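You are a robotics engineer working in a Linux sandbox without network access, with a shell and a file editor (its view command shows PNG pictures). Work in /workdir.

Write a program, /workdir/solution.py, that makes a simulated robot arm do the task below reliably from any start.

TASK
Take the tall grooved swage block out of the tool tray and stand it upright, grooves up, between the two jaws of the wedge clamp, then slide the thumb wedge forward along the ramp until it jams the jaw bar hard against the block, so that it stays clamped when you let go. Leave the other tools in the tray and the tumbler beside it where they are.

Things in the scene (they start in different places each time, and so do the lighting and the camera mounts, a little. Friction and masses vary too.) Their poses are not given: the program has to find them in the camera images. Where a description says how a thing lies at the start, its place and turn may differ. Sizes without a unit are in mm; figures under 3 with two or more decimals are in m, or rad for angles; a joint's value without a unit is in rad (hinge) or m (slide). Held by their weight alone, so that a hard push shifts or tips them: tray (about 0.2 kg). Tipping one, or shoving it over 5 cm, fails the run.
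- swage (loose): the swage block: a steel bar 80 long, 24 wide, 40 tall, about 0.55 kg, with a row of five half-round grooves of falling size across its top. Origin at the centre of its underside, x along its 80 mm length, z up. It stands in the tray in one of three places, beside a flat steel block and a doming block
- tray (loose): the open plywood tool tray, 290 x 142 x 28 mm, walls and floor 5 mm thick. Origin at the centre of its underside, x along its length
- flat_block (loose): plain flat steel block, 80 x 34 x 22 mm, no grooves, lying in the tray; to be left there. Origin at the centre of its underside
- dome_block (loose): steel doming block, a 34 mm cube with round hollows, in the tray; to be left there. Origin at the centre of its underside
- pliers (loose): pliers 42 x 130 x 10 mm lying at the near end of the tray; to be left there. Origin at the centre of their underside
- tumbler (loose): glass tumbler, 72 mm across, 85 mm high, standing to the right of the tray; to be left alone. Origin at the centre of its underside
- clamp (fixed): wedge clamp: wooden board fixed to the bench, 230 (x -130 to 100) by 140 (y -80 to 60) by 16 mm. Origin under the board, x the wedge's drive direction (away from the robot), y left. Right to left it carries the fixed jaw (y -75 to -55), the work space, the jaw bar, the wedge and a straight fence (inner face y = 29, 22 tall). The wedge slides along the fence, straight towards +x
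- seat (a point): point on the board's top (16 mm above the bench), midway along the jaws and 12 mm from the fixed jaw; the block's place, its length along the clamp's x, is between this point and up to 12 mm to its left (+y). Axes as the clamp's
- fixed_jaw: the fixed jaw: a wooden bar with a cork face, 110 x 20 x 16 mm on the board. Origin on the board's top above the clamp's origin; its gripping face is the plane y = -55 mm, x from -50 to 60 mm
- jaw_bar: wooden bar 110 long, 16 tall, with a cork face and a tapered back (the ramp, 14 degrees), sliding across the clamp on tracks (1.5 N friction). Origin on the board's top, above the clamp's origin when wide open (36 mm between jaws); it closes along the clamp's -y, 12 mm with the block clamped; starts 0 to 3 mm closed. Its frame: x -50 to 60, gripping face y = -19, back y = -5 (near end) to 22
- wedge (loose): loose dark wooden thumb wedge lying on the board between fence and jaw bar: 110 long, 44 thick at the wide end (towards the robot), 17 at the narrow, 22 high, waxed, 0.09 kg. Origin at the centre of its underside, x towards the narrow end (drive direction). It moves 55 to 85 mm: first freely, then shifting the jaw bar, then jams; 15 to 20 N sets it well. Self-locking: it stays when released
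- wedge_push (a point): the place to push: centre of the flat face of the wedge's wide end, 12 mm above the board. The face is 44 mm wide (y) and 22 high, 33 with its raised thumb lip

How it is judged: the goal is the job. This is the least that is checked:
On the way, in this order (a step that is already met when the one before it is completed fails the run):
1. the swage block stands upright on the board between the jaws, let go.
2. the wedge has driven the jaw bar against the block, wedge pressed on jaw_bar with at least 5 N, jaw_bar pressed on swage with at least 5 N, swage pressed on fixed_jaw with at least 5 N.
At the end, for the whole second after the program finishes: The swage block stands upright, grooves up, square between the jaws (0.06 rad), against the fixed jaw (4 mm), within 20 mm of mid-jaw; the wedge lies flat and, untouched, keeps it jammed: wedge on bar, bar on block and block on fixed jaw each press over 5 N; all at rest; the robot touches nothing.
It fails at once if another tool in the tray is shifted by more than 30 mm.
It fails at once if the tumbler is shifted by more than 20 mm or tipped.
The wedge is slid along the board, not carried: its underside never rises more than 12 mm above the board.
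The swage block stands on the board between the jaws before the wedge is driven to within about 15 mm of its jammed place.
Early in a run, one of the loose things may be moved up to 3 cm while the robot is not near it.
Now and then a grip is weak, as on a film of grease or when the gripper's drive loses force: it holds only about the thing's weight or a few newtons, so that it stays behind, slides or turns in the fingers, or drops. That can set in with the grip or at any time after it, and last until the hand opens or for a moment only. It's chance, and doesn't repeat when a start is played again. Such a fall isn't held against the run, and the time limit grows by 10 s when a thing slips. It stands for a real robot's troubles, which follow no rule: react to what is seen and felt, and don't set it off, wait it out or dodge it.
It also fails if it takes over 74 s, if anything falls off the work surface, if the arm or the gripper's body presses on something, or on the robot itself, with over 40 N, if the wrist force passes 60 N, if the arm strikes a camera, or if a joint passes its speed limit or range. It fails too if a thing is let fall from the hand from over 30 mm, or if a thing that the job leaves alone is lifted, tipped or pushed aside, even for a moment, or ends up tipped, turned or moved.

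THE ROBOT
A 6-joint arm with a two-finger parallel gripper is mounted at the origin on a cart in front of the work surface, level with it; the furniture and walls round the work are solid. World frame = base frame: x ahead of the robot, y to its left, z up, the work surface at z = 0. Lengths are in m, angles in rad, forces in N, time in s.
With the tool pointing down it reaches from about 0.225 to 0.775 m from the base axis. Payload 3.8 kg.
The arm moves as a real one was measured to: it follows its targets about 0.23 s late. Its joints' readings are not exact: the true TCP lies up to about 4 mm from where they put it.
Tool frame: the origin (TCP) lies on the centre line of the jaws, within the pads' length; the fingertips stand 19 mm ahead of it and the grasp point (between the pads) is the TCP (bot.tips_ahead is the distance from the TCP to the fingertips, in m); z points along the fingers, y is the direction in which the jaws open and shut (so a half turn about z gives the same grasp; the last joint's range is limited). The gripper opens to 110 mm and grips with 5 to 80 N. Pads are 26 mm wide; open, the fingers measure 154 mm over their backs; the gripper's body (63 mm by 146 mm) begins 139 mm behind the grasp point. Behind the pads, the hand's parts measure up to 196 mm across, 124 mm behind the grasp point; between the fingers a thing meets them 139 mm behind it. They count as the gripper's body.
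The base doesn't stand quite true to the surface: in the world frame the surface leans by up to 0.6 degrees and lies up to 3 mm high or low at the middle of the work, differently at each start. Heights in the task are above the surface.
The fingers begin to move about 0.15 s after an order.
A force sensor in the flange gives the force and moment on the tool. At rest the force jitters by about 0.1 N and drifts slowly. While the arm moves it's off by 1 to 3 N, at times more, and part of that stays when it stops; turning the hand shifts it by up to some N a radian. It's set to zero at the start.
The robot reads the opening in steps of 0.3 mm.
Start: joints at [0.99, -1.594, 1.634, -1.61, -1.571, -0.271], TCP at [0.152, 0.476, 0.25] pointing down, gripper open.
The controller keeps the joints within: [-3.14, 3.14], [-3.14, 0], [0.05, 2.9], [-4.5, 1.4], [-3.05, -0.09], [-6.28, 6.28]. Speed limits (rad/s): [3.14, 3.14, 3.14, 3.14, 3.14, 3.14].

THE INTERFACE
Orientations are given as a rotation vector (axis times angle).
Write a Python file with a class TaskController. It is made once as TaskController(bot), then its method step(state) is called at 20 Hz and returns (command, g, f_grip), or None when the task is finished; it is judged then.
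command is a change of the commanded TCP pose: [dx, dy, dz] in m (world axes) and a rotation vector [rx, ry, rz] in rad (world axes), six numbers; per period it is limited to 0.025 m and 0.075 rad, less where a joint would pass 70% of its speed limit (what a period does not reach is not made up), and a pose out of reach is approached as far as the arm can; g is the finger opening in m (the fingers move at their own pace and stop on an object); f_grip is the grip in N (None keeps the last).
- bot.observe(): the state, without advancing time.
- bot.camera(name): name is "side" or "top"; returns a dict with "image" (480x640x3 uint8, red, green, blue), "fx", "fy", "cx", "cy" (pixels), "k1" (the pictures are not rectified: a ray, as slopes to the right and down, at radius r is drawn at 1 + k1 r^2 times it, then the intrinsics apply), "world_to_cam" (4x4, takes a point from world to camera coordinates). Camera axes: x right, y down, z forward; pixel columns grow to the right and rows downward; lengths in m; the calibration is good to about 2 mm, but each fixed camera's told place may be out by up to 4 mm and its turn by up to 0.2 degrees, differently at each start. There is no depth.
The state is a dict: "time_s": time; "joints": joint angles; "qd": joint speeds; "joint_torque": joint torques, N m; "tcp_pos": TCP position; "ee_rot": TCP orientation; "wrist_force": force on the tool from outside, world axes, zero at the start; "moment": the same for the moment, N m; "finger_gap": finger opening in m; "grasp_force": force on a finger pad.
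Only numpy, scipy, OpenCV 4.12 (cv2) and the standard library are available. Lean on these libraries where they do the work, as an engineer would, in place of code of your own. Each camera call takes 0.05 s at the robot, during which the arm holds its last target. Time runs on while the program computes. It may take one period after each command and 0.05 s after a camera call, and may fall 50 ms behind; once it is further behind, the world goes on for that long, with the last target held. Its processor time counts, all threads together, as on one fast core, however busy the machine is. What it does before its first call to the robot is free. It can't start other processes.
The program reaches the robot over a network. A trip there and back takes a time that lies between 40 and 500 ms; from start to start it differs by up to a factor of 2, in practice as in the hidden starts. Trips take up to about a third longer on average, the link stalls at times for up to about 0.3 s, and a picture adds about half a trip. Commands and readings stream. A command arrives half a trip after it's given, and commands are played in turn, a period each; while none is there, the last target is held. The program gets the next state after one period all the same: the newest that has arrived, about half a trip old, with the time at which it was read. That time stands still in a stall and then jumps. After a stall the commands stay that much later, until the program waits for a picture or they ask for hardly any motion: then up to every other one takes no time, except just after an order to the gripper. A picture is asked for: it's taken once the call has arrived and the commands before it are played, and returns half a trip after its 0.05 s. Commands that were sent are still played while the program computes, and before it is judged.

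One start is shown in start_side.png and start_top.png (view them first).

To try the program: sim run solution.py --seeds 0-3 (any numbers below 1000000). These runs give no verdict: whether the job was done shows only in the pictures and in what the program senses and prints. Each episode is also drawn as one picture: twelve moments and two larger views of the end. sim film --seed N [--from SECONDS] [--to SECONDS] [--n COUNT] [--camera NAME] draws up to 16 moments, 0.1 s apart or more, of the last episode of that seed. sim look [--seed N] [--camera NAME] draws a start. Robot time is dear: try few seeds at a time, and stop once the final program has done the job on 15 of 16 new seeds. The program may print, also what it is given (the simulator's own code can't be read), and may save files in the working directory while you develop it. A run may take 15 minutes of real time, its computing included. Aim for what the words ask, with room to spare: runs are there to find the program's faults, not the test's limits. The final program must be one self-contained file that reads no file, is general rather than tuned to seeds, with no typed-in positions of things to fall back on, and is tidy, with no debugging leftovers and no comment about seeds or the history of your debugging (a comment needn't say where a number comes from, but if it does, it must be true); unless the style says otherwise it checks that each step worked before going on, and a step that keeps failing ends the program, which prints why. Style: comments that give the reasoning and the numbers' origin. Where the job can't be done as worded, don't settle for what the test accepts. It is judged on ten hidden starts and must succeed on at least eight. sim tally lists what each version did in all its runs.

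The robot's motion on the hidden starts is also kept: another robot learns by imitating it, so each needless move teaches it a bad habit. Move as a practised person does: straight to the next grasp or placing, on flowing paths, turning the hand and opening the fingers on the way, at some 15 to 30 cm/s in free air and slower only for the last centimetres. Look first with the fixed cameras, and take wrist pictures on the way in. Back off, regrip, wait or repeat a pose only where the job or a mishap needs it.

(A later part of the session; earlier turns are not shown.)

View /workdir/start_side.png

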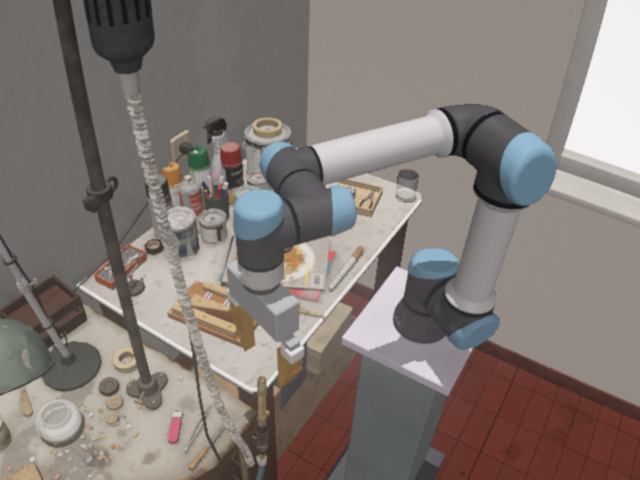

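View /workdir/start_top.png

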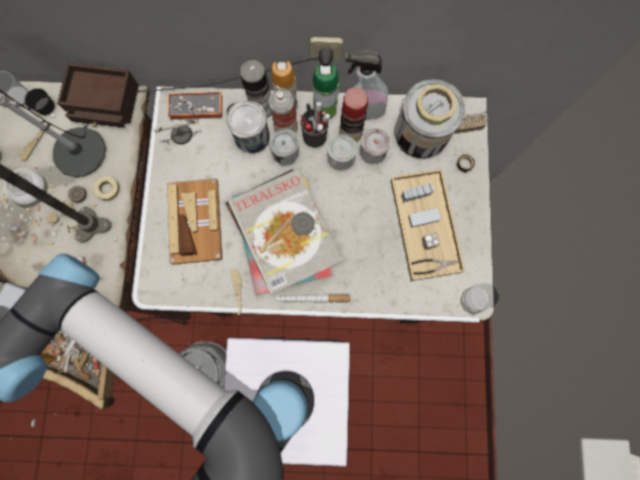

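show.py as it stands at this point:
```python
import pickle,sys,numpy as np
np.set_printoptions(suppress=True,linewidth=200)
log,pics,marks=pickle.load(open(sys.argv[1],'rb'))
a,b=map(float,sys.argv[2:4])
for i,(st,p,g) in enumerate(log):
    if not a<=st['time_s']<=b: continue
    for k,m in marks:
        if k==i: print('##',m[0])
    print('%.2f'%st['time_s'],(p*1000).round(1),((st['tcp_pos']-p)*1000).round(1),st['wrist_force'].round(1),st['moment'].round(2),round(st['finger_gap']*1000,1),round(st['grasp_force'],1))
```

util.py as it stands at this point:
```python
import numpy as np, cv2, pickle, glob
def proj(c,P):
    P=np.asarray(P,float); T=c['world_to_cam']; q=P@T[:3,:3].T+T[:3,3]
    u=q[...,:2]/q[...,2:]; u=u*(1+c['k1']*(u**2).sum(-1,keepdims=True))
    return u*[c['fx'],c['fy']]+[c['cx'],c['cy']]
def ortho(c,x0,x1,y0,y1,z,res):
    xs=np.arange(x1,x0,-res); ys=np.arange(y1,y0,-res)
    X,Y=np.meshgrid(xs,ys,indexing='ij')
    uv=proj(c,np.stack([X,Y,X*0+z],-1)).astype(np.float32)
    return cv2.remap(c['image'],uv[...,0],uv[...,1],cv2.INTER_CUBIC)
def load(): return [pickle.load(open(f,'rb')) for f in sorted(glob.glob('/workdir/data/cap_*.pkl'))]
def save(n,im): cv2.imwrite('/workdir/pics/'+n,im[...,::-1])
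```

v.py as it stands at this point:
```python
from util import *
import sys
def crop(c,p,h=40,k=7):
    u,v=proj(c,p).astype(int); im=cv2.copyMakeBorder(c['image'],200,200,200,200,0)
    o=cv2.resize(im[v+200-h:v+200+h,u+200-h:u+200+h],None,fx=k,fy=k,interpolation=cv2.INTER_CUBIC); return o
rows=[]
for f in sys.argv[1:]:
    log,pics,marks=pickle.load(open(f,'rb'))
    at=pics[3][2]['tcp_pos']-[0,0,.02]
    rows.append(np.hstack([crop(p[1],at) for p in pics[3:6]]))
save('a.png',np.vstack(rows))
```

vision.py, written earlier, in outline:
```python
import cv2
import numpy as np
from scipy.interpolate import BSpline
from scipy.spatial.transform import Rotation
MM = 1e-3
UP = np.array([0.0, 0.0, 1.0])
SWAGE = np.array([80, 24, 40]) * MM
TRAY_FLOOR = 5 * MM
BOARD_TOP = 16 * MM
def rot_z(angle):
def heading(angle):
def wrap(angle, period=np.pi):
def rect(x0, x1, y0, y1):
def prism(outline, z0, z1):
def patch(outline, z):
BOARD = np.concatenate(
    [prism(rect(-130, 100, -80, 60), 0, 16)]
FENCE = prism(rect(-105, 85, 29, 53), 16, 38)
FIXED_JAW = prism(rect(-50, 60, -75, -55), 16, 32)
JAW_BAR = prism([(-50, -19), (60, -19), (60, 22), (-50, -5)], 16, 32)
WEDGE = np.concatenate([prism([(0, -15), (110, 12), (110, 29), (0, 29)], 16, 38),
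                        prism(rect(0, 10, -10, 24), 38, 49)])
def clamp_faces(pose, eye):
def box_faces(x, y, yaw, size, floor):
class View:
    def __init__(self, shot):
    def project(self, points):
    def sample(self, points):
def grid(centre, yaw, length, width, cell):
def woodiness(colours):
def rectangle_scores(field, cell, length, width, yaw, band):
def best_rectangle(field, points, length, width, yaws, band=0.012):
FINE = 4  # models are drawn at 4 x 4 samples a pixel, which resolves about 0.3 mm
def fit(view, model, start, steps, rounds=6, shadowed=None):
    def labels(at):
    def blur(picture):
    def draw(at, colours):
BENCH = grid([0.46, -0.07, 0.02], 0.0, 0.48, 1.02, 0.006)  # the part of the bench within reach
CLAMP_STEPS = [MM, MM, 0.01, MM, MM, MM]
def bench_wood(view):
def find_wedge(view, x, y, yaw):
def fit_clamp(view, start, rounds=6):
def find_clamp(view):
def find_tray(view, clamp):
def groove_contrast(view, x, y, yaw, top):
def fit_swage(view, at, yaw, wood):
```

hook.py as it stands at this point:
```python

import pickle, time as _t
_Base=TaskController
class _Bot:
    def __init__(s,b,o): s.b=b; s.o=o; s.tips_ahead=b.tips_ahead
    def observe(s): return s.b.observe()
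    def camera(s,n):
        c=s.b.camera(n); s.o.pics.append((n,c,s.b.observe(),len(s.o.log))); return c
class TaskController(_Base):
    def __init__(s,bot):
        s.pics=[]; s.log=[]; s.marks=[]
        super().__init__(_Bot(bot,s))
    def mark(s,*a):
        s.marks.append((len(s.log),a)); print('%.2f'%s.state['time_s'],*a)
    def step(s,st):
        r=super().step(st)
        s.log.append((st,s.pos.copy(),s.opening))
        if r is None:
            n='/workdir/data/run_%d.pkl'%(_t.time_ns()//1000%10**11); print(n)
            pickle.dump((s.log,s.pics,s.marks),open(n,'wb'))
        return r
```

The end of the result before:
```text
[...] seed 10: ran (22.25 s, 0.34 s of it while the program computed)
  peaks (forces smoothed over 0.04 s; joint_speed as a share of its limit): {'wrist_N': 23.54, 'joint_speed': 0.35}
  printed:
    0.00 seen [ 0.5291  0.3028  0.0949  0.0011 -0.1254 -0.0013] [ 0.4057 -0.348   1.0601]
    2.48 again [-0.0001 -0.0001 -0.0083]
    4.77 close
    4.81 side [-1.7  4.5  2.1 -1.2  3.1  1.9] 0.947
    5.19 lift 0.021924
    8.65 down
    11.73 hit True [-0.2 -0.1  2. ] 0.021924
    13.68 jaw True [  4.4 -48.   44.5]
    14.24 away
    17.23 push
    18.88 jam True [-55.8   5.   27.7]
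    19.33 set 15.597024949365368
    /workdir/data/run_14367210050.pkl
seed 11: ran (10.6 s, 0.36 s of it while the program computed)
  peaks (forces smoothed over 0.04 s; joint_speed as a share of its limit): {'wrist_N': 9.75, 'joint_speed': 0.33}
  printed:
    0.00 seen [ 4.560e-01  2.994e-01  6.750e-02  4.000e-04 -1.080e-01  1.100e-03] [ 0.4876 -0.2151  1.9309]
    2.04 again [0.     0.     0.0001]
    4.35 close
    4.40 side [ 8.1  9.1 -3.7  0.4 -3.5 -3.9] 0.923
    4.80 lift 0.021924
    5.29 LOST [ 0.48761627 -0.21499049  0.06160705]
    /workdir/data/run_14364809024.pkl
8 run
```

```bash
cd /workdir; python3 show.py data/run_14339638211.pkl 4.3 5.7; python3 show.py data/run_14364809024.pkl 4.3 5.7; cat > v.py <<'E'
from util import *
import sys
def crop(c,p,h=55,k=4):
    u,v=proj(c,p).astype(int); im=cv2.copyMakeBorder(c['image'],200,200,200,200,0)
    o=cv2.resize(im[v+200-h:v+200+h,u+200-h:u+200+h],None,fx=k,fy=k,interpolation=cv2.INTER_CUBIC); return o
rows=[]
for f in ['14339638211','14364809024']:
    log,pics,marks=pickle.load(open('data/run_%s.pkl'%f,'rb'))
    at=pics[2][2]['tcp_pos']
    rows.append(np.hstack([crop(pics[i][1],at) for i in (1,3,4,5)]))
r=[]
for f in ['14367123920','14364809024']:
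    log,pics,marks=pickle.load(open('data/run_%s.pkl'%f,'rb'))
    at=np.r_[marks[0][1][1][:2],0]
    r+=[crop(pics[i][1],at) for i in (0,2)]
rows.append(np.hstack(r))
save('a.png',np.vstack(rows))
E
python3 v.py
```

View /workdir/pics/a.png

```text
4.32 [ 477.  -233.9   46. ] [0.  0.  9.6] [-1.3  0.3  0.7] [-0.    0.02 -0.  ] 50.1 0.0
## close
4.37 [ 477.  -233.9   46. ] [0.  0.  6.7] [0.4 0.6 0.1] [ 0.01 -0.    0.01] 50.1 0.0
## side
4.41 [ 477.  -233.9   46. ] [ 0. -0.  5.] [-0.3  0.4  0.1] [ 0.01  0.   -0.  ] 50.1 0.0
4.75 [ 477.  -233.9   46. ] [ 0.1 -0.   0.4] [-1.9  2.6  5.9] [0.49 0.57 0.03] 21.9 25.0
## lift
4.80 [ 477.  -233.9   46.9] [ 0.1 -0.  -0.5] [-2.5  2.9  6.9] [0.56 0.69 0.04] 21.9 25.0
4.85 [ 477.  -233.9   49.5] [ 0.1 -0.  -3.1] [-2.4  3.1  7.4] [0.62 0.77 0.05] 21.9 25.0
4.90 [ 477.  -233.9   53.9] [ 0.1 -0.  -7.5] [-0.8  1.2  2.2] [0.06 0.13 0.01] 22.2 17.0
4.95 [ 477.  -233.9   59.7] [  0.   -0.  -13.5] [-0.2  1.1  1.6] [0.02 0.03 0.02] 22.7 12.6
5.00 [ 477.  -233.9   65.9] [ -0.   -0.  -19.5] [ 0.4  0.7 -0.5] [-0.09 -0.22  0.01] 22.7 12.1
5.05 [ 477.  -233.9   72.3] [ -0.    0.1 -25.2] [ 0.7  0.5 -1. ] [-0.07 -0.36  0.01] 22.7 12.0
5.10 [ 477.  -233.9   78.9] [ -0.    0.1 -30.3] [ 0.7  1.2 -1.3] [-0.04 -0.41  0.01] 22.7 12.0
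5.15 [ 477.  -233.9   85.9] [ -0.    0.1 -34.7] [ 0.8 -0.  -1.7] [-0.04 -0.35  0.  ] 22.4 12.0
5.20 [ 477.  -233.9   93.6] [ -0.    0.1 -38.8] [ 0.1  0.3 -1.9] [-0.03 -0.3   0.01] 21.9 12.0
5.25 [ 477.  -233.1  102.3] [  0.   -0.7 -43.1] [ 0.3 -0.3 -1.3] [-0.03 -0.14 -0.  ] 21.1 12.0
## LOST
5.30 [ 477.  -233.1  102.3] [  0.1  -0.8 -38. ] [-1.  -0.3 -0.6] [-0.02  0.   -0.  ] 13.1 0.0
5.35 [ 477.  -233.1  102.3] [  0.1  -0.9 -32.3] [-0.6 -0.4 -0.9] [0.01 0.02 0.  ] 4.4 0.0
5.40 [ 477.  -233.1  102.3] [  0.2  -0.9 -26. ] [-0.   0.3 -1.2] [ 0.01  0.01 -0.  ] 1.6 0.0
5.45 [ 477.  -233.1  102.3] [  0.3  -0.8 -19.5] [0.  1.  0.2] [ 0.    0.02 -0.  ] 0.5 0.0
5.50 [ 477.  -233.1  102.3] [  0.4  -0.8 -13.7] [-1.1  0.7  0.6] [ 0.01  0.04 -0.01] 0.5 0.0
5.55 [ 477.  -233.1  102.3] [ 0.4 -0.6 -9.4] [-1.1  0.8  0.6] [ 0.02  0.01 -0.01] 0.5 0.0
5.60 [ 477.  -233.1  102.3] [ 0.3 -0.5 -6.3] [-0.8  0.4 -0.2] [ 0.    0.03 -0.02] 0.5 0.0
5.65 [ 477.  -233.1  102.3] [ 0.2 -0.3 -4.2] [-0.2 -0.1  0.1] [-0.    0.01 -0.  ] 0.5 0.0
5.70 [ 477.  -233.1  102.3] [ 0.2 -0.2 -2.8] [ 0.3  0.3 -0.1] [ 0.01  0.01 -0.01] 0.5 0.0
4.30 [ 487.6 -215.    46. ] [ 0.1  0.  10.7] [ 1.9 -0.  -1.2] [-0.    0.02  0.02] 50.1 0.0
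## close
4.35 [ 487.6 -215.    46. ] [0.  0.  7.6] [ 2.8 -0.4 -0.2] [-0.02  0.    0.01] 50.1 0.0
## side
4.40 [ 487.6 -215.    46. ] [0.  0.  5.3] [2.5 0.1 0.3] [-0.02  0.    0.02] 50.1 0.0
4.75 [ 487.6 -215.    46. ] [ 0.1 -0.1  0.6] [0.2 1.5 8.5] [0.42 0.98 0.04] 21.9 25.0
## lift
4.80 [ 487.6 -215.    46.9] [ 0.1 -0.1 -0.3] [-0.2  1.4  9.4] [0.5  1.11 0.04] 21.9 25.0
4.85 [ 487.6 -215.    49.5] [ 0.1 -0.1 -2.9] [-0.5  1.5  9.8] [0.54 1.19 0.04] 21.9 25.0
4.90 [ 487.6 -215.    53.8] [ 0.1 -0.1 -7.5] [ 2.3 -0.2  2. ] [-0.13  0.14  0.06] 21.9 18.3
4.95 [ 487.6 -215.    59.7] [  0.1  -0.1 -13.4] [ 2.4 -0.4  1.8] [-0.13  0.09  0.05] 21.9 17.3
5.00 [ 487.6 -215.    65.9] [  0.   -0.1 -19.5] [ 3.1 -1.  -0.1] [-0.28 -0.13  0.04] 21.9 17.2
5.05 [ 487.6 -215.    72.2] [ -0.   -0.  -25.5] [ 3.4 -0.2 -1.9] [-0.03 -0.24  0.05] 21.9 17.2
5.10 [ 487.6 -215.    78.8] [ -0.1   0.1 -30.9] [ 2.4  0.  -1.9] [ 0.08 -0.28  0.04] 21.9 17.2
5.15 [ 487.6 -215.    85.8] [ -0.1   0.2 -35.7] [ 2.7  0.7 -1.8] [ 0.09 -0.25  0.04] 21.7 17.2
5.20 [ 487.6 -215.    93.5] [ -0.1   0.2 -40.1] [ 2.8  0.4 -2.1] [ 0.06 -0.17  0.03] 21.4 17.1
5.25 [ 487.6 -214.3  102.2] [ -0.   -0.6 -44.6] [ 2.5  0.1 -1.6] [ 0.04 -0.1   0.03] 20.1 17.1
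## LOST
5.29 [ 487.6 -214.3  102.2] [  0.   -0.6 -40.6] [ 2.3 -0.3  0.3] [-0.03 -0.02  0.01] 12.0 0.2
5.35 [ 487.6 -214.3  102.2] [  0.1  -0.8 -34.2] [ 1.8  0.3 -0. ] [-0.01  0.01  0.01] 3.7 0.0
5.40 [ 487.6 -214.3  102.2] [  0.2  -0.8 -28.1] [2.5 0.4 0.2] [-0.01  0.01  0.02] 1.3 0.0
5.44 [ 487.6 -214.3  102.2] [  0.2  -0.7 -22.7] [1.6 0.7 0.3] [-0.    0.02  0.03] 0.5 0.0
5.50 [ 487.6 -214.3  102.2] [  0.4  -0.7 -15.5] [2.5 0.3 0.9] [-0.01 -0.01  0.02] 0.5 0.0
5.55 [ 487.6 -214.3  102.2] [  0.4  -0.6 -10.7] [2.2 0.6 1.2] [-0.01  0.01  0.03] 0.5 0.0
5.60 [ 487.6 -214.3  102.2] [ 0.3 -0.5 -7.2] [ 2.  -0.4  0.9] [0.   0.01 0.01] 0.5 0.0
5.65 [ 487.6 -214.3  102.2] [ 0.3 -0.4 -4.8] [2.4 0.5 0.4] [0.   0.01 0.02] 0.5 0.0
5.70 [ 487.6 -214.3  102.2] [ 0.2 -0.3 -3.2] [ 2.1 -0.7  0.1] [0.   0.02 0.02] 0.5 0.0
```

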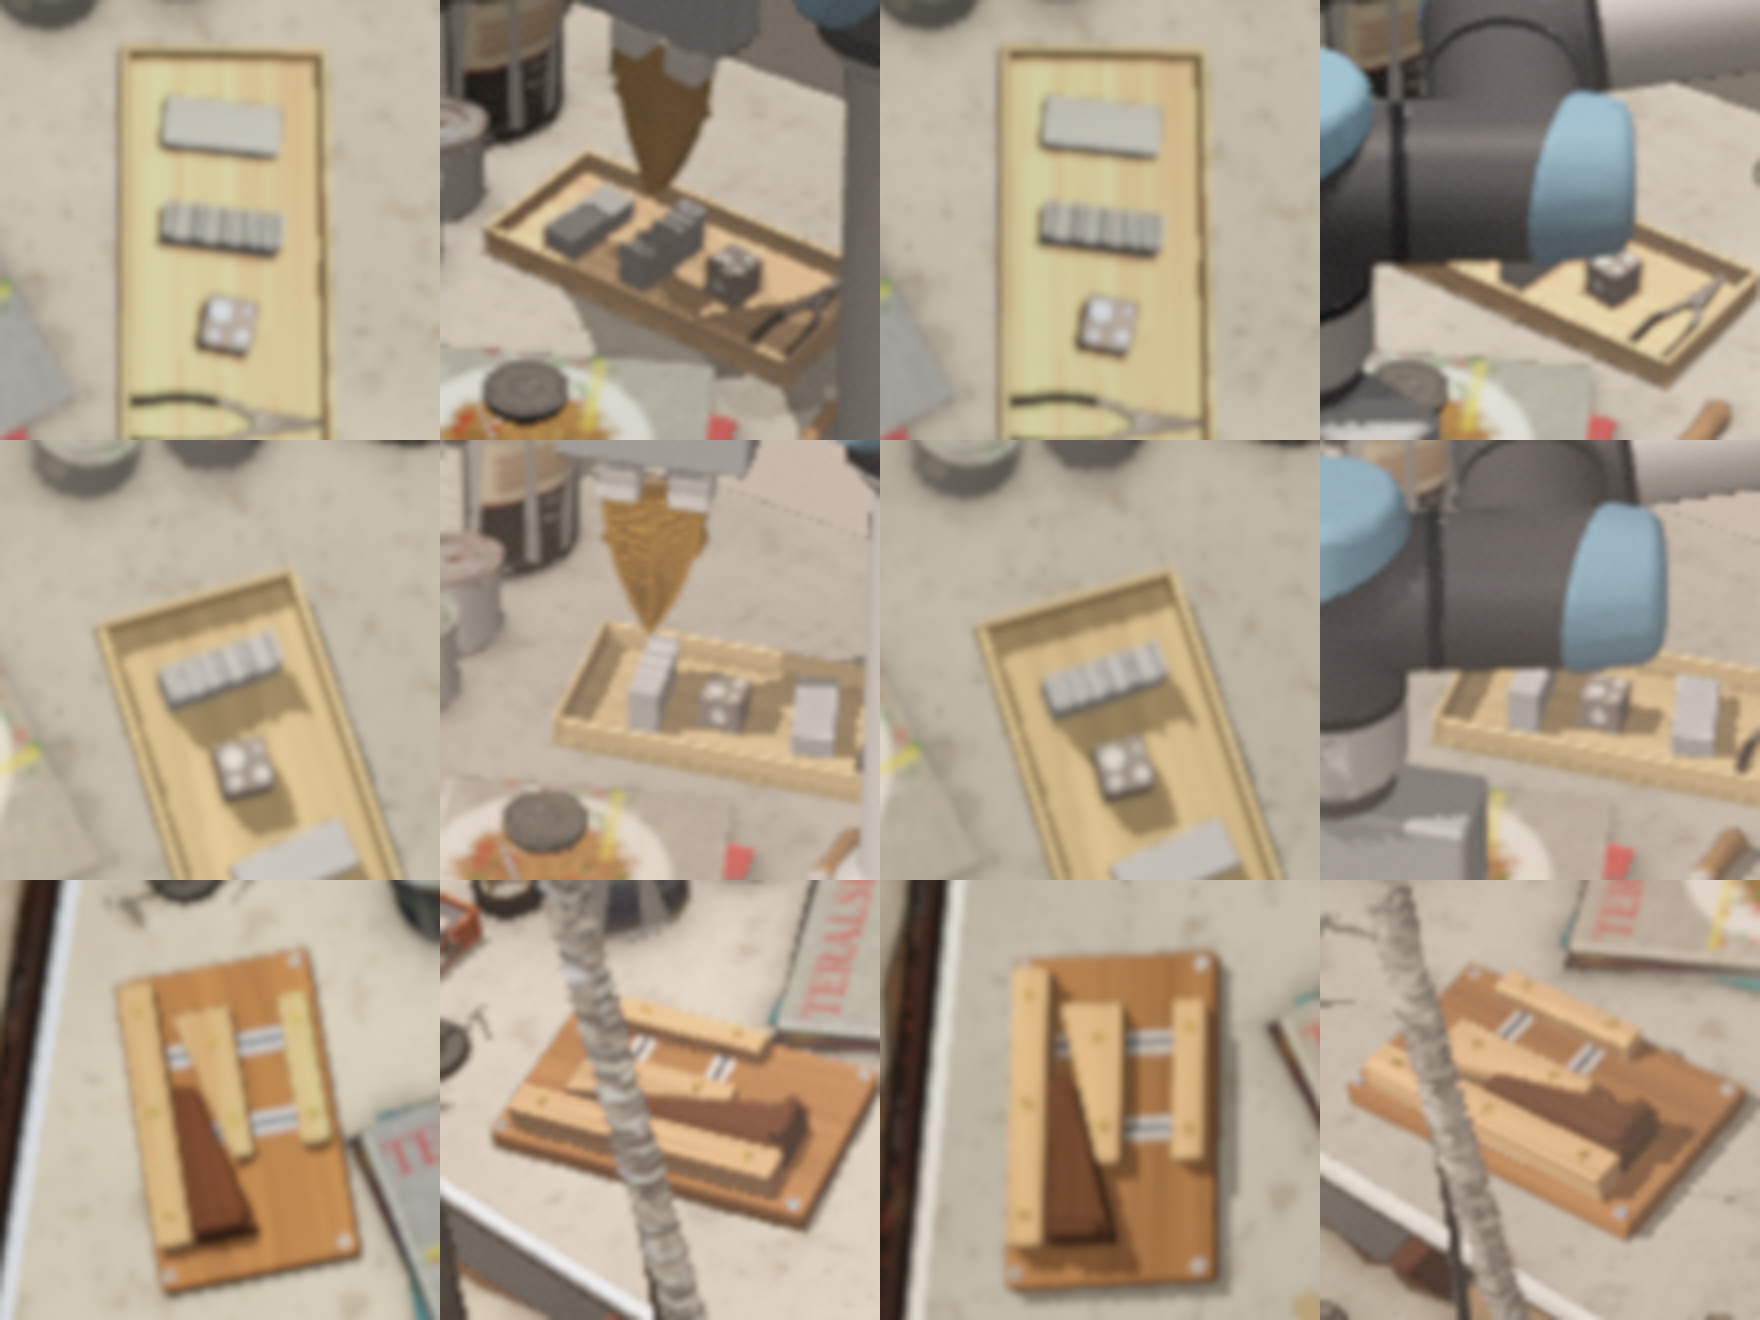

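```bash
cd /workdir; cat >> vision.py <<'E'


def clamp_from_side(top, side, clamp):
    """The clamp's pose as the side camera has it, which may be a centimetre off the top camera's."""
    u, v = np.meshgrid(np.linspace(-0.15, 1.15, 14), np.linspace(-0.15, 1.15, 6))
    spots = []
    for a, b, c, d in clamp_faces(clamp, top.eye)[[4, -22, -17, -7, -2] + np.array([0, 1, 1, 1, 1])]:
        spots.append(a + u[..., None] * (b - a) + v[..., None] * (d - a + u[..., None] * (a - b + c - d)))
    spots = np.concatenate(spots).reshape(1, -1, 3)
    shifts = grid(np.zeros(3), 0.0, 0.036, 0.036, 0.003).reshape(-1, 1, 3)
    known, seen = top.sample(spots), side.sample(spots + shifts)
    known, seen = known / np.median(known, 1, keepdims=True), seen / np.median(seen, 1, keepdims=True)
    shift = shifts[np.argmin(np.minimum(abs(seen - known), 0.3).sum((1, 2))), 0]
    return fit_clamp(side, clamp + np.r_[shift[:2], 0, 0, 0, 0], 5)
E
cat > t3.py <<'E'
from vision import *
import glob,pickle,time
np.set_printoptions(suppress=True,linewidth=200,precision=1)
rows=[]
for f in sorted(glob.glob('data/run_*')):
    log,pics,marks=pickle.load(open(f,'rb')); M={m[0]:(k,m) for k,m in marks}
    top,side=View(pics[0][1]),View(pics[2][1]); c,q=find_clamp(top)
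    t=time.time(); s,q2=clamp_from_side(top,side,c); t=time.time()-t
    s3,q3=fit_clamp(side,s,10)
    out=''
    if 'jaw' in M:
        p=log[M['jaw'][0]][0]['tcp_pos']; pj=log[M['jam'][0]][0]['tcp_pos']; fr=rot_z(c[2])
        e=[((p-np.r_[x[:2],0])@fr)[1]*1e3+43.4 for x in (c,s)]; out=np.array(e+[((pj-np.r_[x[:2],0])@fr)[0]*1e3 for x in (c,s)]+[M['hit'][1][2][2]])
        rows.append(np.r_[e,((s-c)[:3]*[1,1,0]@fr)[:2]*1e3])
    print((s-c)*1e3,round(q2,3),(s3-s)*1e3,round(t,3),out)
r=np.array(rows)
for w in (0,.3,.4,.5,.6,.7,1): e=r[:,0]*(1-w)+r[:,1]*w; print(w,e.mean(),np.sqrt((e**2).mean()),abs(e).max())
E
OMP_NUM_THREADS=1 python3 t3.py
```

```text
[ 1.4 -4.4  3.  -0.2  0.9  1.5] 0.954 [ 0.3  0.1  0.  -0.1  1.9  0.4] 0.071 [ -5.6  -1.  -53.  -52.8  -0.7]
[-9.4  4.1  5.7 -0.2 -4.6 -0.4] 0.948 [ 1.6  0.1 -2.1 -0.2  5.   1.2] 0.086 [ -0.2  -4.8 -59.3 -50.2   3.7]
[  2.2   0.4 -10.8   0.1  -6.6  -0.4] 0.951 [ 0.1  0.1  0.8 -0.1 -0.1 -0.1] 0.073 [  2.3   2.4 -53.9 -56.2   3.3]
[ 0.7  7.  -1.9 -1.9 -5.8 -1.4] 0.956 [ 0.5  0.  -1.7 -0.1  5.   1.2] 0.078 [ -0.7  -7.7 -59.1 -60.3   4.6]
[ 1.5 -2.3 -4.1 -0.2  1.9  1.5] 0.973 [-0.  -0.  -0.2 -0.   0.1  0.1] 0.076 
[2.3 0.4 1.7 0.1 1.6 1.1] 0.968 [ 0.  -0.   0.4 -0.1 -0.   0.3] 0.075 [  0.4   0.3 -54.7 -57.1   6.3]
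[ 3.3 -0.7 -1.7 -0.7 -0.8  0.6] 0.969 [ 0.  -0.  -0.2  0.   2.5  1. ] 0.077 [ -0.6   0.6 -55.5 -58.7   1.2]
[ 2.4  2.5  7.5 -1.1 -7.  -0.9] 0.929 [ 0.3  0.  -0.3  0.  -1.4 -0.1] 0.077 [  0.4  -1.9 -50.5 -53.1   3.1]
[11.2  9.2 -6.4  0.1 -1.8 -2.6] 0.934 [ 1.1 -0.   0.6 -0.1 -1.3  0. ] 0.083 
[ 0.7 -5.5  5.3 -1.   1.5  2.5] 0.965 [ 0.  0.  0. -0.  0.  0.] 0.069 [  0.4   5.9 -54.2 -53.3   0.1]
[-10.1  13.5   5.4  -1.2   0.8   2.6] 0.93 [ 0.1 -0.1  1.1  0.1  3.5  1.1] 0.073 [  0.2 -15.6 -59.2 -53.3  -1.9]
[-2.   4.5  1.9 -0.9 -5.5  0.6] 0.937 [ 0.2  0.  -0.  -0.  -0.3 -0.1] 0.072 [ -2.7  -7.3 -56.3 -54.8   2. ]
0 -0.6091984833978316 2.1443108522088665 5.635610172758483
0.3 -1.2971680426471113 2.758171808391772 4.556353080038351
0.4 -1.5264912290635382 3.1945977205188996 6.1334317795592765
0.5 -1.7558144154799649 3.6879255850228665 7.710510479080202
0.6 -1.985137601896391 4.2182381747327 9.287589178601127
0.7 -2.2144607883128185 4.7732241860468445 10.864667878122054
1 -2.902430347562098 6.522151680621916 15.59590397668483
```

```bash
cd /workdir; python3 - <<'E'
s=open('vision.py').read()
s=s[:s.index('def clamp_from_side')].rstrip()+'\n'
open('vision.py','w').write(s)
E
cat > ctl.py <<'E'


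# ------------------------------------------------------------------ motion
# A hand pose is (x, y, z, yaw, tilt): the pads' width lies along the heading `yaw`, the jaws
# open across it, and `tilt` leans the hand's body towards that heading.

PERIOD = 0.05
CRUISE = 0.30  # m/s in free air
ACCEL = 0.7  # m/s^2
TURN_RADIUS = np.array([0.26, 0.45])  # m of path that a rad of yaw or tilt counts as: keeps the joints slow

# The arm is stiff (measured: 12 N/mm down, 9 N/mm sideways) and reacts 0.2 s late, so contacts are
# met slowly, with the target never far ahead of the hand, however late the readings come.
CREEP = 0.011  # m/s
CREEP_LEAD = 3.3 * MM
TOUCH = 4.0  # N; the force reading wanders by 1 N while creeping

GRIP, FIRM_GRIP = 30.0, 70.0  # N; the block weighs 5.4 N
GRASP_HEIGHT = 22 * MM  # fingertips above the block's foot: 6 mm clear of the jaws, 18 mm on the block
CARRY_HEIGHT = 62 * MM  # block's foot above the bench: over the doming block (39 mm) even if it has slid
JAW_HEIGHT = 16 * MM
MID_JAW = 5 * MM  # clamp x
PUSH_LANE = 5 * MM  # clamp y: on the wedge's end, and as far from the fence as from the closed jaw bar
PUSH_HEIGHT = 9 * MM  # fingertips above the board, whose height is known to about 6 mm
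PAD_HALF = 13 * MM
JAM = -42 * MM  # clamp x of the wedge's wide end with the bar 12 mm closed, from the ramp's geometry
SET_FORCE = 16.0  # N; "15 to 20 N sets it well"


class Failure(Exception):
    """A step cannot be done; the message says why."""


def hand_rotation(yaw, tilt):
    return Rotation.from_euler("ZYX", [yaw, tilt, np.pi])


def plan(knots, start_speed, end_speed):
    """Poses, a period apart, along a smooth curve shaped by knots of (pose, speed limit)."""
    degree = min(2, len(knots) - 1)
    breaks = np.r_[[0] * degree, np.linspace(0, 1, len(knots) - degree + 1), [1] * degree]
    curve = BSpline(breaks, np.array(knots), degree)(np.linspace(0, 1, 400))
    change = abs(np.diff(curve, axis=0))
    ds = np.maximum(np.linalg.norm(change[:, :3], axis=1), (change[:, 3:5] * TURN_RADIUS).max(1)) + 1e-8
    square = curve[:, 5] ** 2
    square[[0, -1]] = start_speed**2, end_speed**2
    gain = 2 * ACCEL * np.r_[0, np.cumsum(ds)]
    square = np.minimum(np.minimum.accumulate(square - gain) + gain,
                        np.minimum.accumulate((square + gain)[::-1])[::-1] - gain)
    speed = np.sqrt(np.maximum(square, 1e-8))
    t = np.r_[0, np.cumsum(2 * ds / (speed[1:] + speed[:-1]))]
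    times = np.linspace(0, t[-1], int(np.ceil(t[-1] / PERIOD)) + 1)[1:]
    return np.stack([np.interp(times, t, column) for column in curve.T[:5]], 1)


def moved(pose, shift):
    return pose + np.r_[shift, 0, 0]


def at_height(pose, z):
    return moved(pose, (z - pose[2]) * UP)


class Arm:
    """Keeps the commanded pose and turns moves into generators of commands, one a period."""

    def __init__(self, state):
        self.forces = deque(maxlen=6)
        self.sense(state)
        self.rotation = Rotation.from_rotvec(state["ee_rot"])
        across = self.rotation.apply([1, 0, 0])
        self.pose = np.r_[state["tcp_pos"], np.arctan2(across[1], across[0]), 0]
        self.opening, self.grip = state["finger_gap"], GRIP

    def sense(self, state):
        self.state = state
        self.tcp, self.force, self.gap = state["tcp_pos"], state["wrist_force"], state["finger_gap"]
        self.forces.append(self.force)

    def resistance(self, direction):
        """A gauge for the force against a direction, zeroed now: the sensor's offset changes with each move."""
        zero = np.median(self.forces, 0)
        return lambda: (zero - self.force) @ direction

    def nearest_yaw(self, yaw, period=np.pi):
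        """The equivalent yaw that takes least turning, unless it would wind up the last joint."""
        turn = wrap(yaw - self.pose[3], period)
        wound = self.state["joints"][5] - turn
        return self.pose[3] + turn + (np.sign(wound) * period if abs(wound) > 4.6 else 0)

    def send(self, pose):
        rotation = hand_rotation(*pose[3:])
        command = np.r_[pose[:3] - self.pose[:3], (rotation * self.rotation.inv()).as_rotvec()]
        self.pose, self.rotation = pose, rotation
        return command, self.opening, self.grip

    def hold(self, seconds, until=lambda: False):
        for _ in range(round(seconds / PERIOD)):
            if until():
                break
            yield self.send(self.pose)

    def follow(self, *knots, until=lambda: False, start_speed=0.0, end_speed=0.0):
        """Move along knots of (pose, speed limit); True if `until` cut the move short."""
        rows = [np.r_[self.pose, knots[0][1]]] + [np.r_[pose, speed] for pose, speed in knots]
        for pose in plan(rows, start_speed, end_speed):
            yield self.send(pose)
            if until():
                return True
        return False

    def creep(self, direction, distance, until, speed=CREEP):
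        """Feel forward in a straight line; True if `until` came true within the distance."""
        start = self.pose[:3]
        for _ in range(round((2 * distance / speed + 2) / PERIOD)):
            if until():
                return True
            if (self.tcp - start) @ direction > distance:
                break
            room = CREEP_LEAD - (self.pose[:3] - self.tcp) @ direction
            yield self.send(moved(self.pose, direction * np.clip(room, 0, speed * PERIOD)))
        return False

    def halt(self, direction, beyond=0.0):
        """Take back the target's lead, leaving it `beyond` the hand's measured place."""
        lead = (self.pose[:3] - self.tcp) @ direction
        yield self.send(moved(self.pose, direction * np.clip(beyond - lead, -0.024, 0.024)))


# -------------------------------------------------------------------- task

class TaskController:
    def __init__(self, bot):
        self.bot = bot
        self.arm = Arm(bot.observe())
        self.tips = bot.tips_ahead
        self.script = self.run()

    def step(self, state):
        self.arm.sense(state)
        try:
            return next(self.script, None)
        except Failure as failure:
            print(f"Stopped: {failure}")
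            return None

    def mark(self, *a): pass

    def look(self):
        # The top camera proved three times as accurate as the side one; heights are found by touch.
        return View(self.bot.camera("top"))

    def on_clamp(self, x, y, z):
        """World point from clamp coordinates, z above the board."""
        return np.r_[self.clamp[:2], BOARD_TOP] + rot_z(self.clamp[2]) @ [x, y, z]

    def run(self):
        block = self.survey()
        hold = yield from self.fetch(block)
        for _ in range(5):
            if hold:
                if (yield from self.carry(hold)):
                    if (yield from self.set_down(hold)):
                        break
                elif self.arm.tcp[2] < hold.taken_at[2] + 0.035 and not hold.regripped:
                    hold = yield from self.regrip(hold)
                    continue
            block = yield from self.search()
            if self.is_seated(block):
                break
            hold = yield from self.pick_up(block)
        else:
            raise Failure("the swage block is not between the jaws after five tries")
        yield from self.drive_wedge()

    def survey(self):
        self.first_view = view = self.look()
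        self.clamp, quality = find_clamp(view)
        if quality < 0.6:
            raise Failure("the clamp is not in sight")
        centre, yaw = find_tray(view, self.clamp)
        block = find_swage(view, grid(centre + 0.005 * UP, yaw, 0.28, 0.126, 0.003),
                           yaw + np.radians(np.arange(0, 180, 7.5)))
        if block is None:
            raise Failure("no grooved block is to be seen in the tray")
        self.first_place = block
        self.mark('seen', self.clamp.round(4), block.round(4))
        return block

    def side_grasp(self, x, y, yaw, floor):
        return np.array([x, y, floor + GRASP_HEIGHT + self.tips, self.arm.nearest_yaw(yaw), 0])

    def fetch(self, block):
        """From the start to the block in the tray, and grip it."""
        arm = self.arm

        def way_in(grasp):
            return (moved(grasp, 0.13 * UP), CRUISE), (moved(grasp, 0.05 * UP), 0.16), (moved(grasp, 0.03 * UP), 0.05)

        grasp = self.side_grasp(*block, TRAY_FLOOR)
        via = 0.6 * arm.pose + 0.4 * moved(grasp, 0.13 * UP)
        via[0] = max(via[0], 0.36)  # bow the path away from the base
        arm.opening = SWAGE[1] + 0.026
        # The block may have been moved: look again just before the wrist comes to hide it.
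        if (yield from arm.follow((via, CRUISE), *way_in(grasp), until=lambda: arm.pose[1] < block[1] + 0.31)):
            again = find_swage(self.look(), grid([*block[:2], 0.025], block[2], 0.17, 0.12, 0.003),
                               block[2] + np.radians(np.arange(-30, 31, 10)))
            self.mark('again', None if again is None else (again - block).round(4))
            if again is not None:
                grasp = self.side_grasp(*again, TRAY_FLOOR)
            yield from arm.follow(*way_in(grasp), start_speed=CRUISE, end_speed=0.025)
        return (yield from self.take(Hold(grasp, SWAGE[1], GRASP_HEIGHT + self.tips), look_at_wedge=True))

    def take(self, hold, look_at_wedge=False):
        """Come down the last centimetres and close; returns the hold, or None if the block is not in it."""
        arm = self.arm
        blocked = arm.resistance(-UP)
        if (yield from arm.follow((hold.taken_at, 0.028), until=lambda: blocked() > 7, start_speed=0.025)):
            self.mark('BLOCKED')
            yield from arm.halt(-UP, -0.005)
            return None
        yield from arm.hold(0.1)
        self.mark('close')
        arm.opening, arm.grip = 0.0, hold.grip
        yield from arm.hold(PERIOD)
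        if look_at_wedge:  # it too may have been moved, and the arm is now clear of the clamp
            view = self.look()
            clamp, quality = fit_clamp(view, np.r_[self.clamp[:4], find_wedge(view, *self.clamp[:3]), 0])
            self.mark('wedge', ((clamp-self.clamp)*1e3).round(1), round(quality,3))
            if quality > 0.8:
                self.clamp[3:] = clamp[3:]
        yield from arm.hold(1.0, until=lambda: arm.state["grasp_force"] > 0.8 * hold.grip or arm.gap < 0.01)
        self.mark('gripped', arm.gap, arm.state['grasp_force'])
        if abs(arm.gap + 2 * MM - hold.width) < 4 * MM:  # the pads give 2 mm
            return hold
        arm.opening = min(arm.gap + 0.015, 0.11)
        yield from arm.hold(0.3)
        return None

    def regrip(self, hold):
        """The block stayed behind, centred by the first grip: open and go straight down again."""
        arm = self.arm
        self.mark('REGRIP')
        hold.regripped = True
        arm.opening = hold.width + 0.026
        yield from arm.follow((moved(hold.taken_at, 0.045 * UP), 0.15), (moved(hold.taken_at, 0.03 * UP), 0.05), end_speed=0.025)
        return (yield from self.take(hold))

    def lost(self, hold):
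        """Watch the grip: squeeze harder if it weakens, and tell whether the block is gone."""
        arm = self.arm
        if arm.state["grasp_force"] < 0.75 * arm.grip and arm.grip < FIRM_GRIP:
            self.mark('WEAK', arm.state["grasp_force"])
            arm.grip = FIRM_GRIP
        return arm.gap < hold.width - 0.008

    def seat(self, hold):
        """The hand's pose with the block standing midway between the open jaws."""
        point = self.on_clamp(MID_JAW, -0.037 - self.clamp[3] / 2, hold.rise)
        return np.r_[point, self.arm.nearest_yaw(self.clamp[2]), 0]

    def carry(self, hold):
        """Lift the block and bring it to just above the jaws; False if it is lost on the way."""
        arm = self.arm
        start, hold.seat = arm.pose, self.seat(hold)
        level = max(CARRY_HEIGHT + hold.rise, start[2] + 0.04)
        middle = at_height((start + hold.seat) / 2, level)
        middle[3] = start[3] + 0.25 * (hold.seat[3] - start[3])  # turn mostly after clearing the tray
        self.mark('lift')
        dropped = yield from arm.follow(
            (at_height(start, level - 0.025), 0.14), (at_height(start, level), 0.25), (middle, CRUISE),
            (at_height(hold.seat, level + 0.008), 0.24), (moved(hold.seat, 0.038 * UP), 0.08),
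            (moved(hold.seat, (JAW_HEIGHT + 0.009) * UP), 0.05), until=lambda: self.lost(hold), end_speed=CREEP)
        if dropped: self.mark('LOST', arm.tcp)
        self.lost_at = arm.tcp
        return not dropped

    def set_down(self, hold):
        """Lower the block into the gap and let go; True if touch shows that it stands on the board."""
        arm = self.arm
        left = heading(self.clamp[2] + np.pi / 2)
        seat = hold.seat
        self.mark('down')
        yield from arm.hold(0.15)
        load = arm.resistance(-UP)

        def lower(force, speed=CREEP):
            """Lower until the block is borne with this force; returns the height above the seat."""
            yield from arm.creep(-UP, arm.pose[2] - seat[2] + 0.010, lambda: load() > force or self.lost(hold), speed)
            height = arm.tcp[2] - seat[2]
            self.mark('touch', round(height*1e3,1), round(load(),1))
            yield from arm.halt(-UP)
            return height

        on_board = 9 * MM  # halfway between the board, 1 mm high on average, and the top of the jaws
        height = yield from lower(TOUCH)
        if height > on_board and not self.lost(hold):
            height = yield from lower(12.0, CREEP / 2)  # this levels a block that has turned in the fingers
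        inside = height <= on_board
        # Still high: either on top of a jaw, or hanging low in the fingers. Feel to each side:
        # on a jaw it then finds the gap, and in the gap it meets a jaw's face.
        for side in (1, -1):
            if inside or self.lost(hold):
                break
            self.mark('HUNT', side)
            yield from arm.halt(-UP, -2 * MM)
            yield from arm.hold(0.3)
            wall = arm.resistance(side * left)
            way = 7 * MM - side * (arm.pose[:3] - seat[:3]) @ left
            inside = yield from arm.creep(side * left, way - CREEP_LEAD, lambda: wall() > TOUCH)
            yield from arm.hold(0.3, until=lambda: wall() > TOUCH)
            if wall() > TOUCH:
                inside = True
                yield from arm.halt(side * left, -3 * MM)
            inside |= (yield from lower(TOUCH)) <= on_board
        inside = inside and not self.lost(hold)
        self.lost_at = arm.tcp
        self.mark('release', inside)
        arm.opening = hold.width + 0.016
        yield from arm.hold(0.8, until=lambda: arm.gap > hold.width + 0.004)
        return inside

    def search(self):
        arm = self.arm
        x, y, _ = self.lost_at
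        aside = (y + 0.19) / 1.55 + 0.12 if y < -0.1 else (y - 0.03) / 1.55 - 0.17
        clear = np.array([np.clip(x, 0.36, 0.45), aside, 0.15, arm.pose[3], 0])
        yield from arm.follow((at_height(arm.pose, 0.15), 0.2), (clear, CRUISE))
        yield from arm.hold(0.3)
        self.look()
        raise Failure('stub')

    def drive_wedge(self):
        """With the shut fingers' flat side, slide the wedge along the fence until it jams."""
        arm = self.arm
        forward = heading(self.clamp[2])
        yaw = arm.nearest_yaw(self.clamp[2])

        def pushing(wedge_x, above=0.0):
            return np.r_[self.on_clamp(wedge_x - PAD_HALF, PUSH_LANE, PUSH_HEIGHT + self.tips + above), yaw, 0]

        def shut_when_clear():
            if arm.pose[2] > clear_height:
                arm.opening = 0.0

        self.mark('away')
        behind = self.clamp[4] - 0.018
        clear_height = arm.pose[2] + 0.035
        yield from arm.follow((moved(arm.pose, 0.055 * UP), 0.16), (pushing(behind, 0.068), 0.25),
                              (pushing(behind, 0.02), 0.12), (pushing(behind), 0.08), (pushing(behind + 0.012), 0.06),
                              until=shut_when_clear, end_speed=0.06)
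        push = arm.resistance(forward)
        self.mark('push')
        # Sliding the bar and the block takes 3 N; the jam is looked for from 10 mm before its place.
        yield from arm.follow((pushing(JAM - 0.010), 0.06), until=lambda: push() > 8, start_speed=0.06, end_speed=CREEP)
        for _ in range(8):
            left_to_go = (pushing(JAM + 0.012)[:3] - arm.pose[:3]) @ forward
            if not (yield from arm.creep(forward, left_to_go, lambda: push() > 7)):
                raise Failure("the wedge ran past the place where it should jam on the block")
            self.mark('jam', round(push(),1))
            yield from arm.halt(forward, SET_FORCE / 8000)
            yield from arm.hold(0.3)
            self.mark('set', round(push(),1))
            if push() > 7:
                yield from arm.creep(forward, 0.003, lambda: push() > SET_FORCE, speed=0.002)
            if push() > SET_FORCE:
                break
        force, short = push(), (pushing(JAM)[:3] - arm.tcp) @ forward
        self.mark('done', round(force,1), round(short*1e3,1))
        # Part from the wedge before rising, or friction would lift it.
        back = moved(arm.pose, -0.02 * forward)
        yield from arm.follow((moved(arm.pose, -0.012 * forward), 0.08), (back, 0.12), (moved(back, 0.07 * UP), 0.2))
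        yield from arm.hold(0.3)
        if force < SET_FORCE or short > 0.012:
            raise Failure(f"the wedge stopped {short / MM:.0f} mm short of its place, under {force:.0f} N")
        print(f"Clamped: the wedge was set with {force:.0f} N.")


@dataclass
class Hold:
    taken_at: np.ndarray
    width: float
    rise: float
    grip: float = GRIP
    regripped: bool = False
    seat: np.ndarray = None
E
sed -i '1i from collections import deque\nfrom dataclasses import dataclass\n' vision.py
cat > hook.py <<'E'

import pickle, time as _t
_Base=TaskController
class _Bot:
    def __init__(s,b,o): s.b=b; s.o=o; s.tips_ahead=b.tips_ahead
    def observe(s): return s.b.observe()
    def camera(s,n):
        c=s.b.camera(n); s.o.pics.append((n,c,s.b.observe(),len(s.o.log))); return c
class TaskController(_Base):
    def __init__(s,bot):
        s.pics=[]; s.log=[]; s.marks=[]; s.ended=False
        super().__init__(_Bot(bot,s))
    def mark(s,*a):
        s.marks.append((len(s.log),a)); print('%.2f'%s.arm.state['time_s'],*a)
    def tamper(s,r): return r
    def step(s,st):
        r=super().step(st)
        s.log.append((st,s.arm.pose[:3].copy(),s.arm.opening))
        if r is None:
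            s.bot.camera('side')
            n='/workdir/data/run_%d.pkl'%(_t.time_ns()//1000%10**11); print(n)
            pickle.dump((s.log,s.pics,s.marks),open(n,'wb'))
            return r
        return s.tamper(r)
E
cat > drop.py <<'E'
_B2=TaskController
class TaskController(_B2):
    "forced drop somewhere along the first carry, to exercise the recovery"
    rng=np.random.default_rng(_t.time_ns()); frac=rng.uniform(*FRAC); n=0; roll=rng.choice([-1,1])*rng.uniform(*ROLL); pitch=rng.uniform(-.2,.2)
    def tamper(s,r):
        names=[m[0] for k,m in s.marks]
        if 'lift' in names and s.n<12:
            k=len(s.log)-[k for k,m in s.marks if m[0]=='lift'][-1]
            if k>8+s.frac*52 or s.n:
                s.n+=1
                if s.n==1: s.mark('FORCED',round(s.frac,2))
                if s.n<4: return r[0],0.034,r[2]
        return r
E
(cat vision.py ctl.py hook.py; echo "FRAC=(0,1); ROLL=(0,0)"; cat drop.py) > dev_drop.py; cat vision.py ctl.py hook.py > dev.py; mkdir -p old; mv data/run_* old/; sim run dev.py --seeds 12-13 | grep -v drawn; sim run dev_drop.py --seeds 14-25 | grep -v -e drawn -e seen -e close -e lift
```

```text
seed 12: ran (19.98 s, 0.27 s of it while the program computed)
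  peaks (forces smoothed over 0.04 s; joint_speed as a share of its limit): {'wrist_N': 21.06, 'joint_speed': 0.42}
  printed:
    0.00 seen [ 4.879e-01  3.195e-01  1.042e-01  2.000e-04 -1.231e-01 -4.000e-04] [ 0.3743 -0.3309  1.3178]
    2.33 again [-0. -0. -0.]
    5.25 close
    5.30 wedge [ 0.2  0.4 -1.3  0.4 -0.5 -0.5] 0.987
    5.70 gripped 0.021924 29.963394226313085
    5.70 lift
    8.79 down
    11.70 touch -1.6 7.6
    11.75 release True
    11.99 away
    13.70 push
    16.65 jam 9.4
    17.00 set 14.8
    17.40 done 17.0 0.4
    Clamped: the wedge was set with 17 N.
    /workdir/data/run_14748477944.pkl
seed 13: ran (19.91 s, 0.28 s of it while the program computed)
  peaks (forces smoothed over 0.04 s; joint_speed as a share of its limit): {'wrist_N': 22.35, 'joint_speed': 0.35}
  printed:
    0.00 seen [ 5.156e-01  3.287e-01  1.293e-01  1.000e-04 -1.060e-01 -1.100e-03] [ 0.5164 -0.2892  1.0198]
    2.33 again [ 0.0001 -0.     -0.0004]
    5.36 close
    5.41 wedge [ 0.1  0.1 -0.4  0.1  0.2 -0. ] 0.984
    5.71 gripped 0.021924 30.100895538926125
    5.71 lift
    8.65 down
    11.81 touch 2.0 8.0
    11.86 release True
    12.16 away
    13.76 push
    16.45 jam 8.2
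    16.81 set 15.4
    17.26 done 16.6 2.0
    Clamped: the wedge was set with 17 N.
    /workdir/data/run_14750691152.pkl
2 run
seed 14: ran (9.85 s, 0.3 s of it while the program computed)
  peaks (forces smoothed over 0.04 s; joint_speed as a share of its limit): {'wrist_N': 9.15, 'joint_speed': 0.28}
  printed:
    2.31 again [-0.     -0.0002  0.0096]
    5.29 wedge [ 0.5  0.3 -0.2  0.  -0.2 -0.2] 0.987
    5.57 gripped 0.021924 30.051447562873363
    5.96 FORCED 0.01
    6.22 WEAK 0.0
    6.42 LOST [ 0.38959784 -0.27724211  0.09715763]
    Stopped: stub
    /workdir/data/run_14768252584.pkl
seed 15: ran (11.44 s, 0.29 s of it while the program computed)
  peaks (forces smoothed over 0.04 s; joint_speed as a share of its limit): {'wrist_N': 8.15, 'joint_speed': 0.4}
  printed:
    2.34 again [ 0.     -0.      0.0002]
    5.41 wedge [ 0.2  0.2 -0.4  0.2  1.  -0.1] 0.984
    5.74 gripped 0.021663 29.94011677801609
    6.89 FORCED 0.29
    7.39 WEAK 3.79550077021122
    7.64 LOST [ 0.4737985  -0.05577823  0.10360895]
    Stopped: stub
    /workdir/data/run_14775220463.pkl
seed 16: ran (13.24 s, 0.29 s of it while the program computed)
  peaks (forces smoothed over 0.04 s; joint_speed as a share of its limit): {'wrist_N': 5.66, 'joint_speed': 0.48}
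  printed:
    2.33 again [ 0.      0.0001 -0.0015]
    5.46 wedge [0.1 0.1 0.  0.1 0.9 0.2] 0.98
    5.77 gripped 0.021924 29.97749604710407
    8.62 down
    8.72 FORCED 1.0
    8.97 WEAK 4.721935540437698
    9.02 touch 26.0 5.0
    9.21 touch 25.0 4.6
    9.26 release False
    Stopped: stub
    /workdir/data/run_14773613336.pkl
seed 17: ran (12.53 s, 0.32 s of it while the program computed)
  peaks (forces smoothed over 0.04 s; joint_speed as a share of its limit): {'wrist_N': 7.7, 'joint_speed': 0.42}
  printed:
    2.49 again [ 0. -0.  0.]
    5.53 wedge [-0.   0.2  0.3  0.2 -1.2 -0.5] 0.981
    5.81 gripped 0.021924 34.376383842900395
    8.27 FORCED 0.81
    8.67 WEAK 0.0
    8.87 LOST [0.50600447 0.24498522 0.10699435]
    Stopped: stub
    /workdir/data/run_14771524606.pkl
seed 18: ran (22.62 s, 0.28 s of it while the program computed)
  peaks (forces smoothed over 0.04 s; joint_speed as a share of its limit): {'wrist_N': 20.26, 'joint_speed': 0.49}
  printed:
    2.28 again [0.0002 0.     0.0049]
    5.58 wedge [ 0.4  0.5 -4.4  0.4 -1.6 -1.2] 0.982
    5.87 gripped 0.021924 34.04683172393476
    6.12 WEAK 20.652568201949748
    6.42 LOST [ 0.45542137 -0.2894971   0.06860887]
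    6.42 REGRIP
    6.47 FORCED 0.09
    8.47 gripped 0.021663 30.13230080898211
    11.32 down
    14.17 touch 1.3 7.9
    14.22 release True
    14.52 away
    16.17 push
    19.22 jam 7.7
    19.57 set 15.1
    19.97 done 16.2 -0.3
    Clamped: the wedge was set with 16 N.
    /workdir/data/run_14796902583.pkl
seed 19: ran (11.42 s, 0.29 s of it while the program computed)
  peaks (forces smoothed over 0.04 s; joint_speed as a share of its limit): {'wrist_N': 9.79, 'joint_speed': 0.35}
  printed:
    2.31 again [ 0.0003  0.0001 -0.0007]
    5.33 wedge [-0.   0.1 -0.1  0.1  0.8  0.1] 0.98
    5.75 gripped 0.021924 29.8411138728261
    7.45 FORCED 0.51
    7.71 WEAK 0.0
    7.90 LOST [0.50992229 0.10351544 0.10611756]
    Stopped: stub
    /workdir/data/run_14786799053.pkl
seed 20: ran (10.62 s, 0.32 s of it while the program computed)
  peaks (forces smoothed over 0.04 s; joint_speed as a share of its limit): {'wrist_N': 7.05, 'joint_speed': 0.36}
  printed:
    2.14 again [ 0.0001 -0.0002  0.0003]
    5.43 wedge [ 0.8 -1.4  1.1 -1.7 -2.5  1.9] 0.925
    5.73 gripped 0.021924 29.881452833342337
    6.73 FORCED 0.24
    6.97 WEAK 4.234216958284378
    7.22 LOST [ 0.48373572 -0.07934017  0.10323442]
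    Stopped: stub
    /workdir/data/run_14786309122.pkl
seed 21: ran (11.78 s, 0.28 s of it while the program computed)
  peaks (forces smoothed over 0.04 s; joint_speed as a share of its limit): {'wrist_N': 6.29, 'joint_speed': 0.44}
  printed:
    2.12 again [ 0.     -0.      0.0013]
    5.12 wedge [ 0.1  0.  -0.   0.1  0.7  0.1] 0.98
    5.44 gripped 0.021924 29.999204017679517
    7.39 FORCED 0.63
    7.74 WEAK 14.187644720077515
    7.98 LOST [0.50104334 0.22721771 0.10842885]
    Stopped: stub
    /workdir/data/run_14790992196.pkl
seed 22: ran (11.05 s, 0.33 s of it while the program computed)
  peaks (forces smoothed over 0.04 s; joint_speed as a share of its limit): {'wrist_N': 7.51, 'joint_speed': 0.29}
  printed:
    2.77 again [ 0.0001 -0.0001 -0.0019]
    5.79 wedge [-0.   0.2 -1.   0.1  1.5 -0.6] 0.986
    6.41 gripped 0.021924 29.97899830341339
    7.15 FORCED 0.14
    7.36 WEAK 16.549522234126925
    7.61 LOST [ 0.52132844 -0.2911517   0.10284552]
    Stopped: stub
    /workdir/data/run_14802161343.pkl
seed 23: ran (12.36 s, 0.28 s of it while the program computed)
  peaks (forces smoothed over 0.04 s; joint_speed as a share of its limit): {'wrist_N': 6.52, 'joint_speed': 0.46}
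  printed:
    2.48 again [-0.      0.0003 -0.0016]
    5.52 wedge [ 0.3  0.3 -4.5  0.   2.1 -0.1] 0.94
    5.79 gripped 0.022185 33.42914931326959
    7.78 FORCED 0.63
    8.24 WEAK 0.05323344958014786
    8.49 LOST [0.49442506 0.1365379  0.10735983]
    Stopped: stub
    /workdir/data/run_14802679866.pkl
seed 24: ran (10.82 s, 0.29 s of it while the program computed)
  peaks (forces smoothed over 0.04 s; joint_speed as a share of its limit): {'wrist_N': 7.98, 'joint_speed': 0.28}
  printed:
    2.47 again [ 0.0001 -0.0001  0.0026]
    5.47 wedge [ 0.1  0.  -0.  -0.   1.   0.3] 0.986
    5.76 gripped 0.021924 29.99000407755375
    7.00 FORCED 0.34
    7.26 WEAK 0.0
    7.46 LOST [ 0.45597025 -0.07407485  0.10362269]
    Stopped: stub
    /workdir/data/run_14805010499.pkl
seed 25: ran (10.91 s, 0.3 s of it while the program computed)
  peaks (forces smoothed over 0.04 s; joint_speed as a share of its limit): {'wrist_N': 6.63, 'joint_speed': 0.4}
  printed:
    2.46 again [-0.0005  0.0006 -0.0038]
    5.43 wedge [ 0.6  0.1 -0.3 -0.1 -0.3  0.3] 0.957
    5.69 gripped 0.021924 34.25038330256939
    7.09 FORCED 0.4
    7.34 WEAK 0.0
    7.55 LOST [ 0.51026606 -0.03134218  0.10428014]
    Stopped: stub
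    /workdir/data/run_14810255116.pkl
12 run
```

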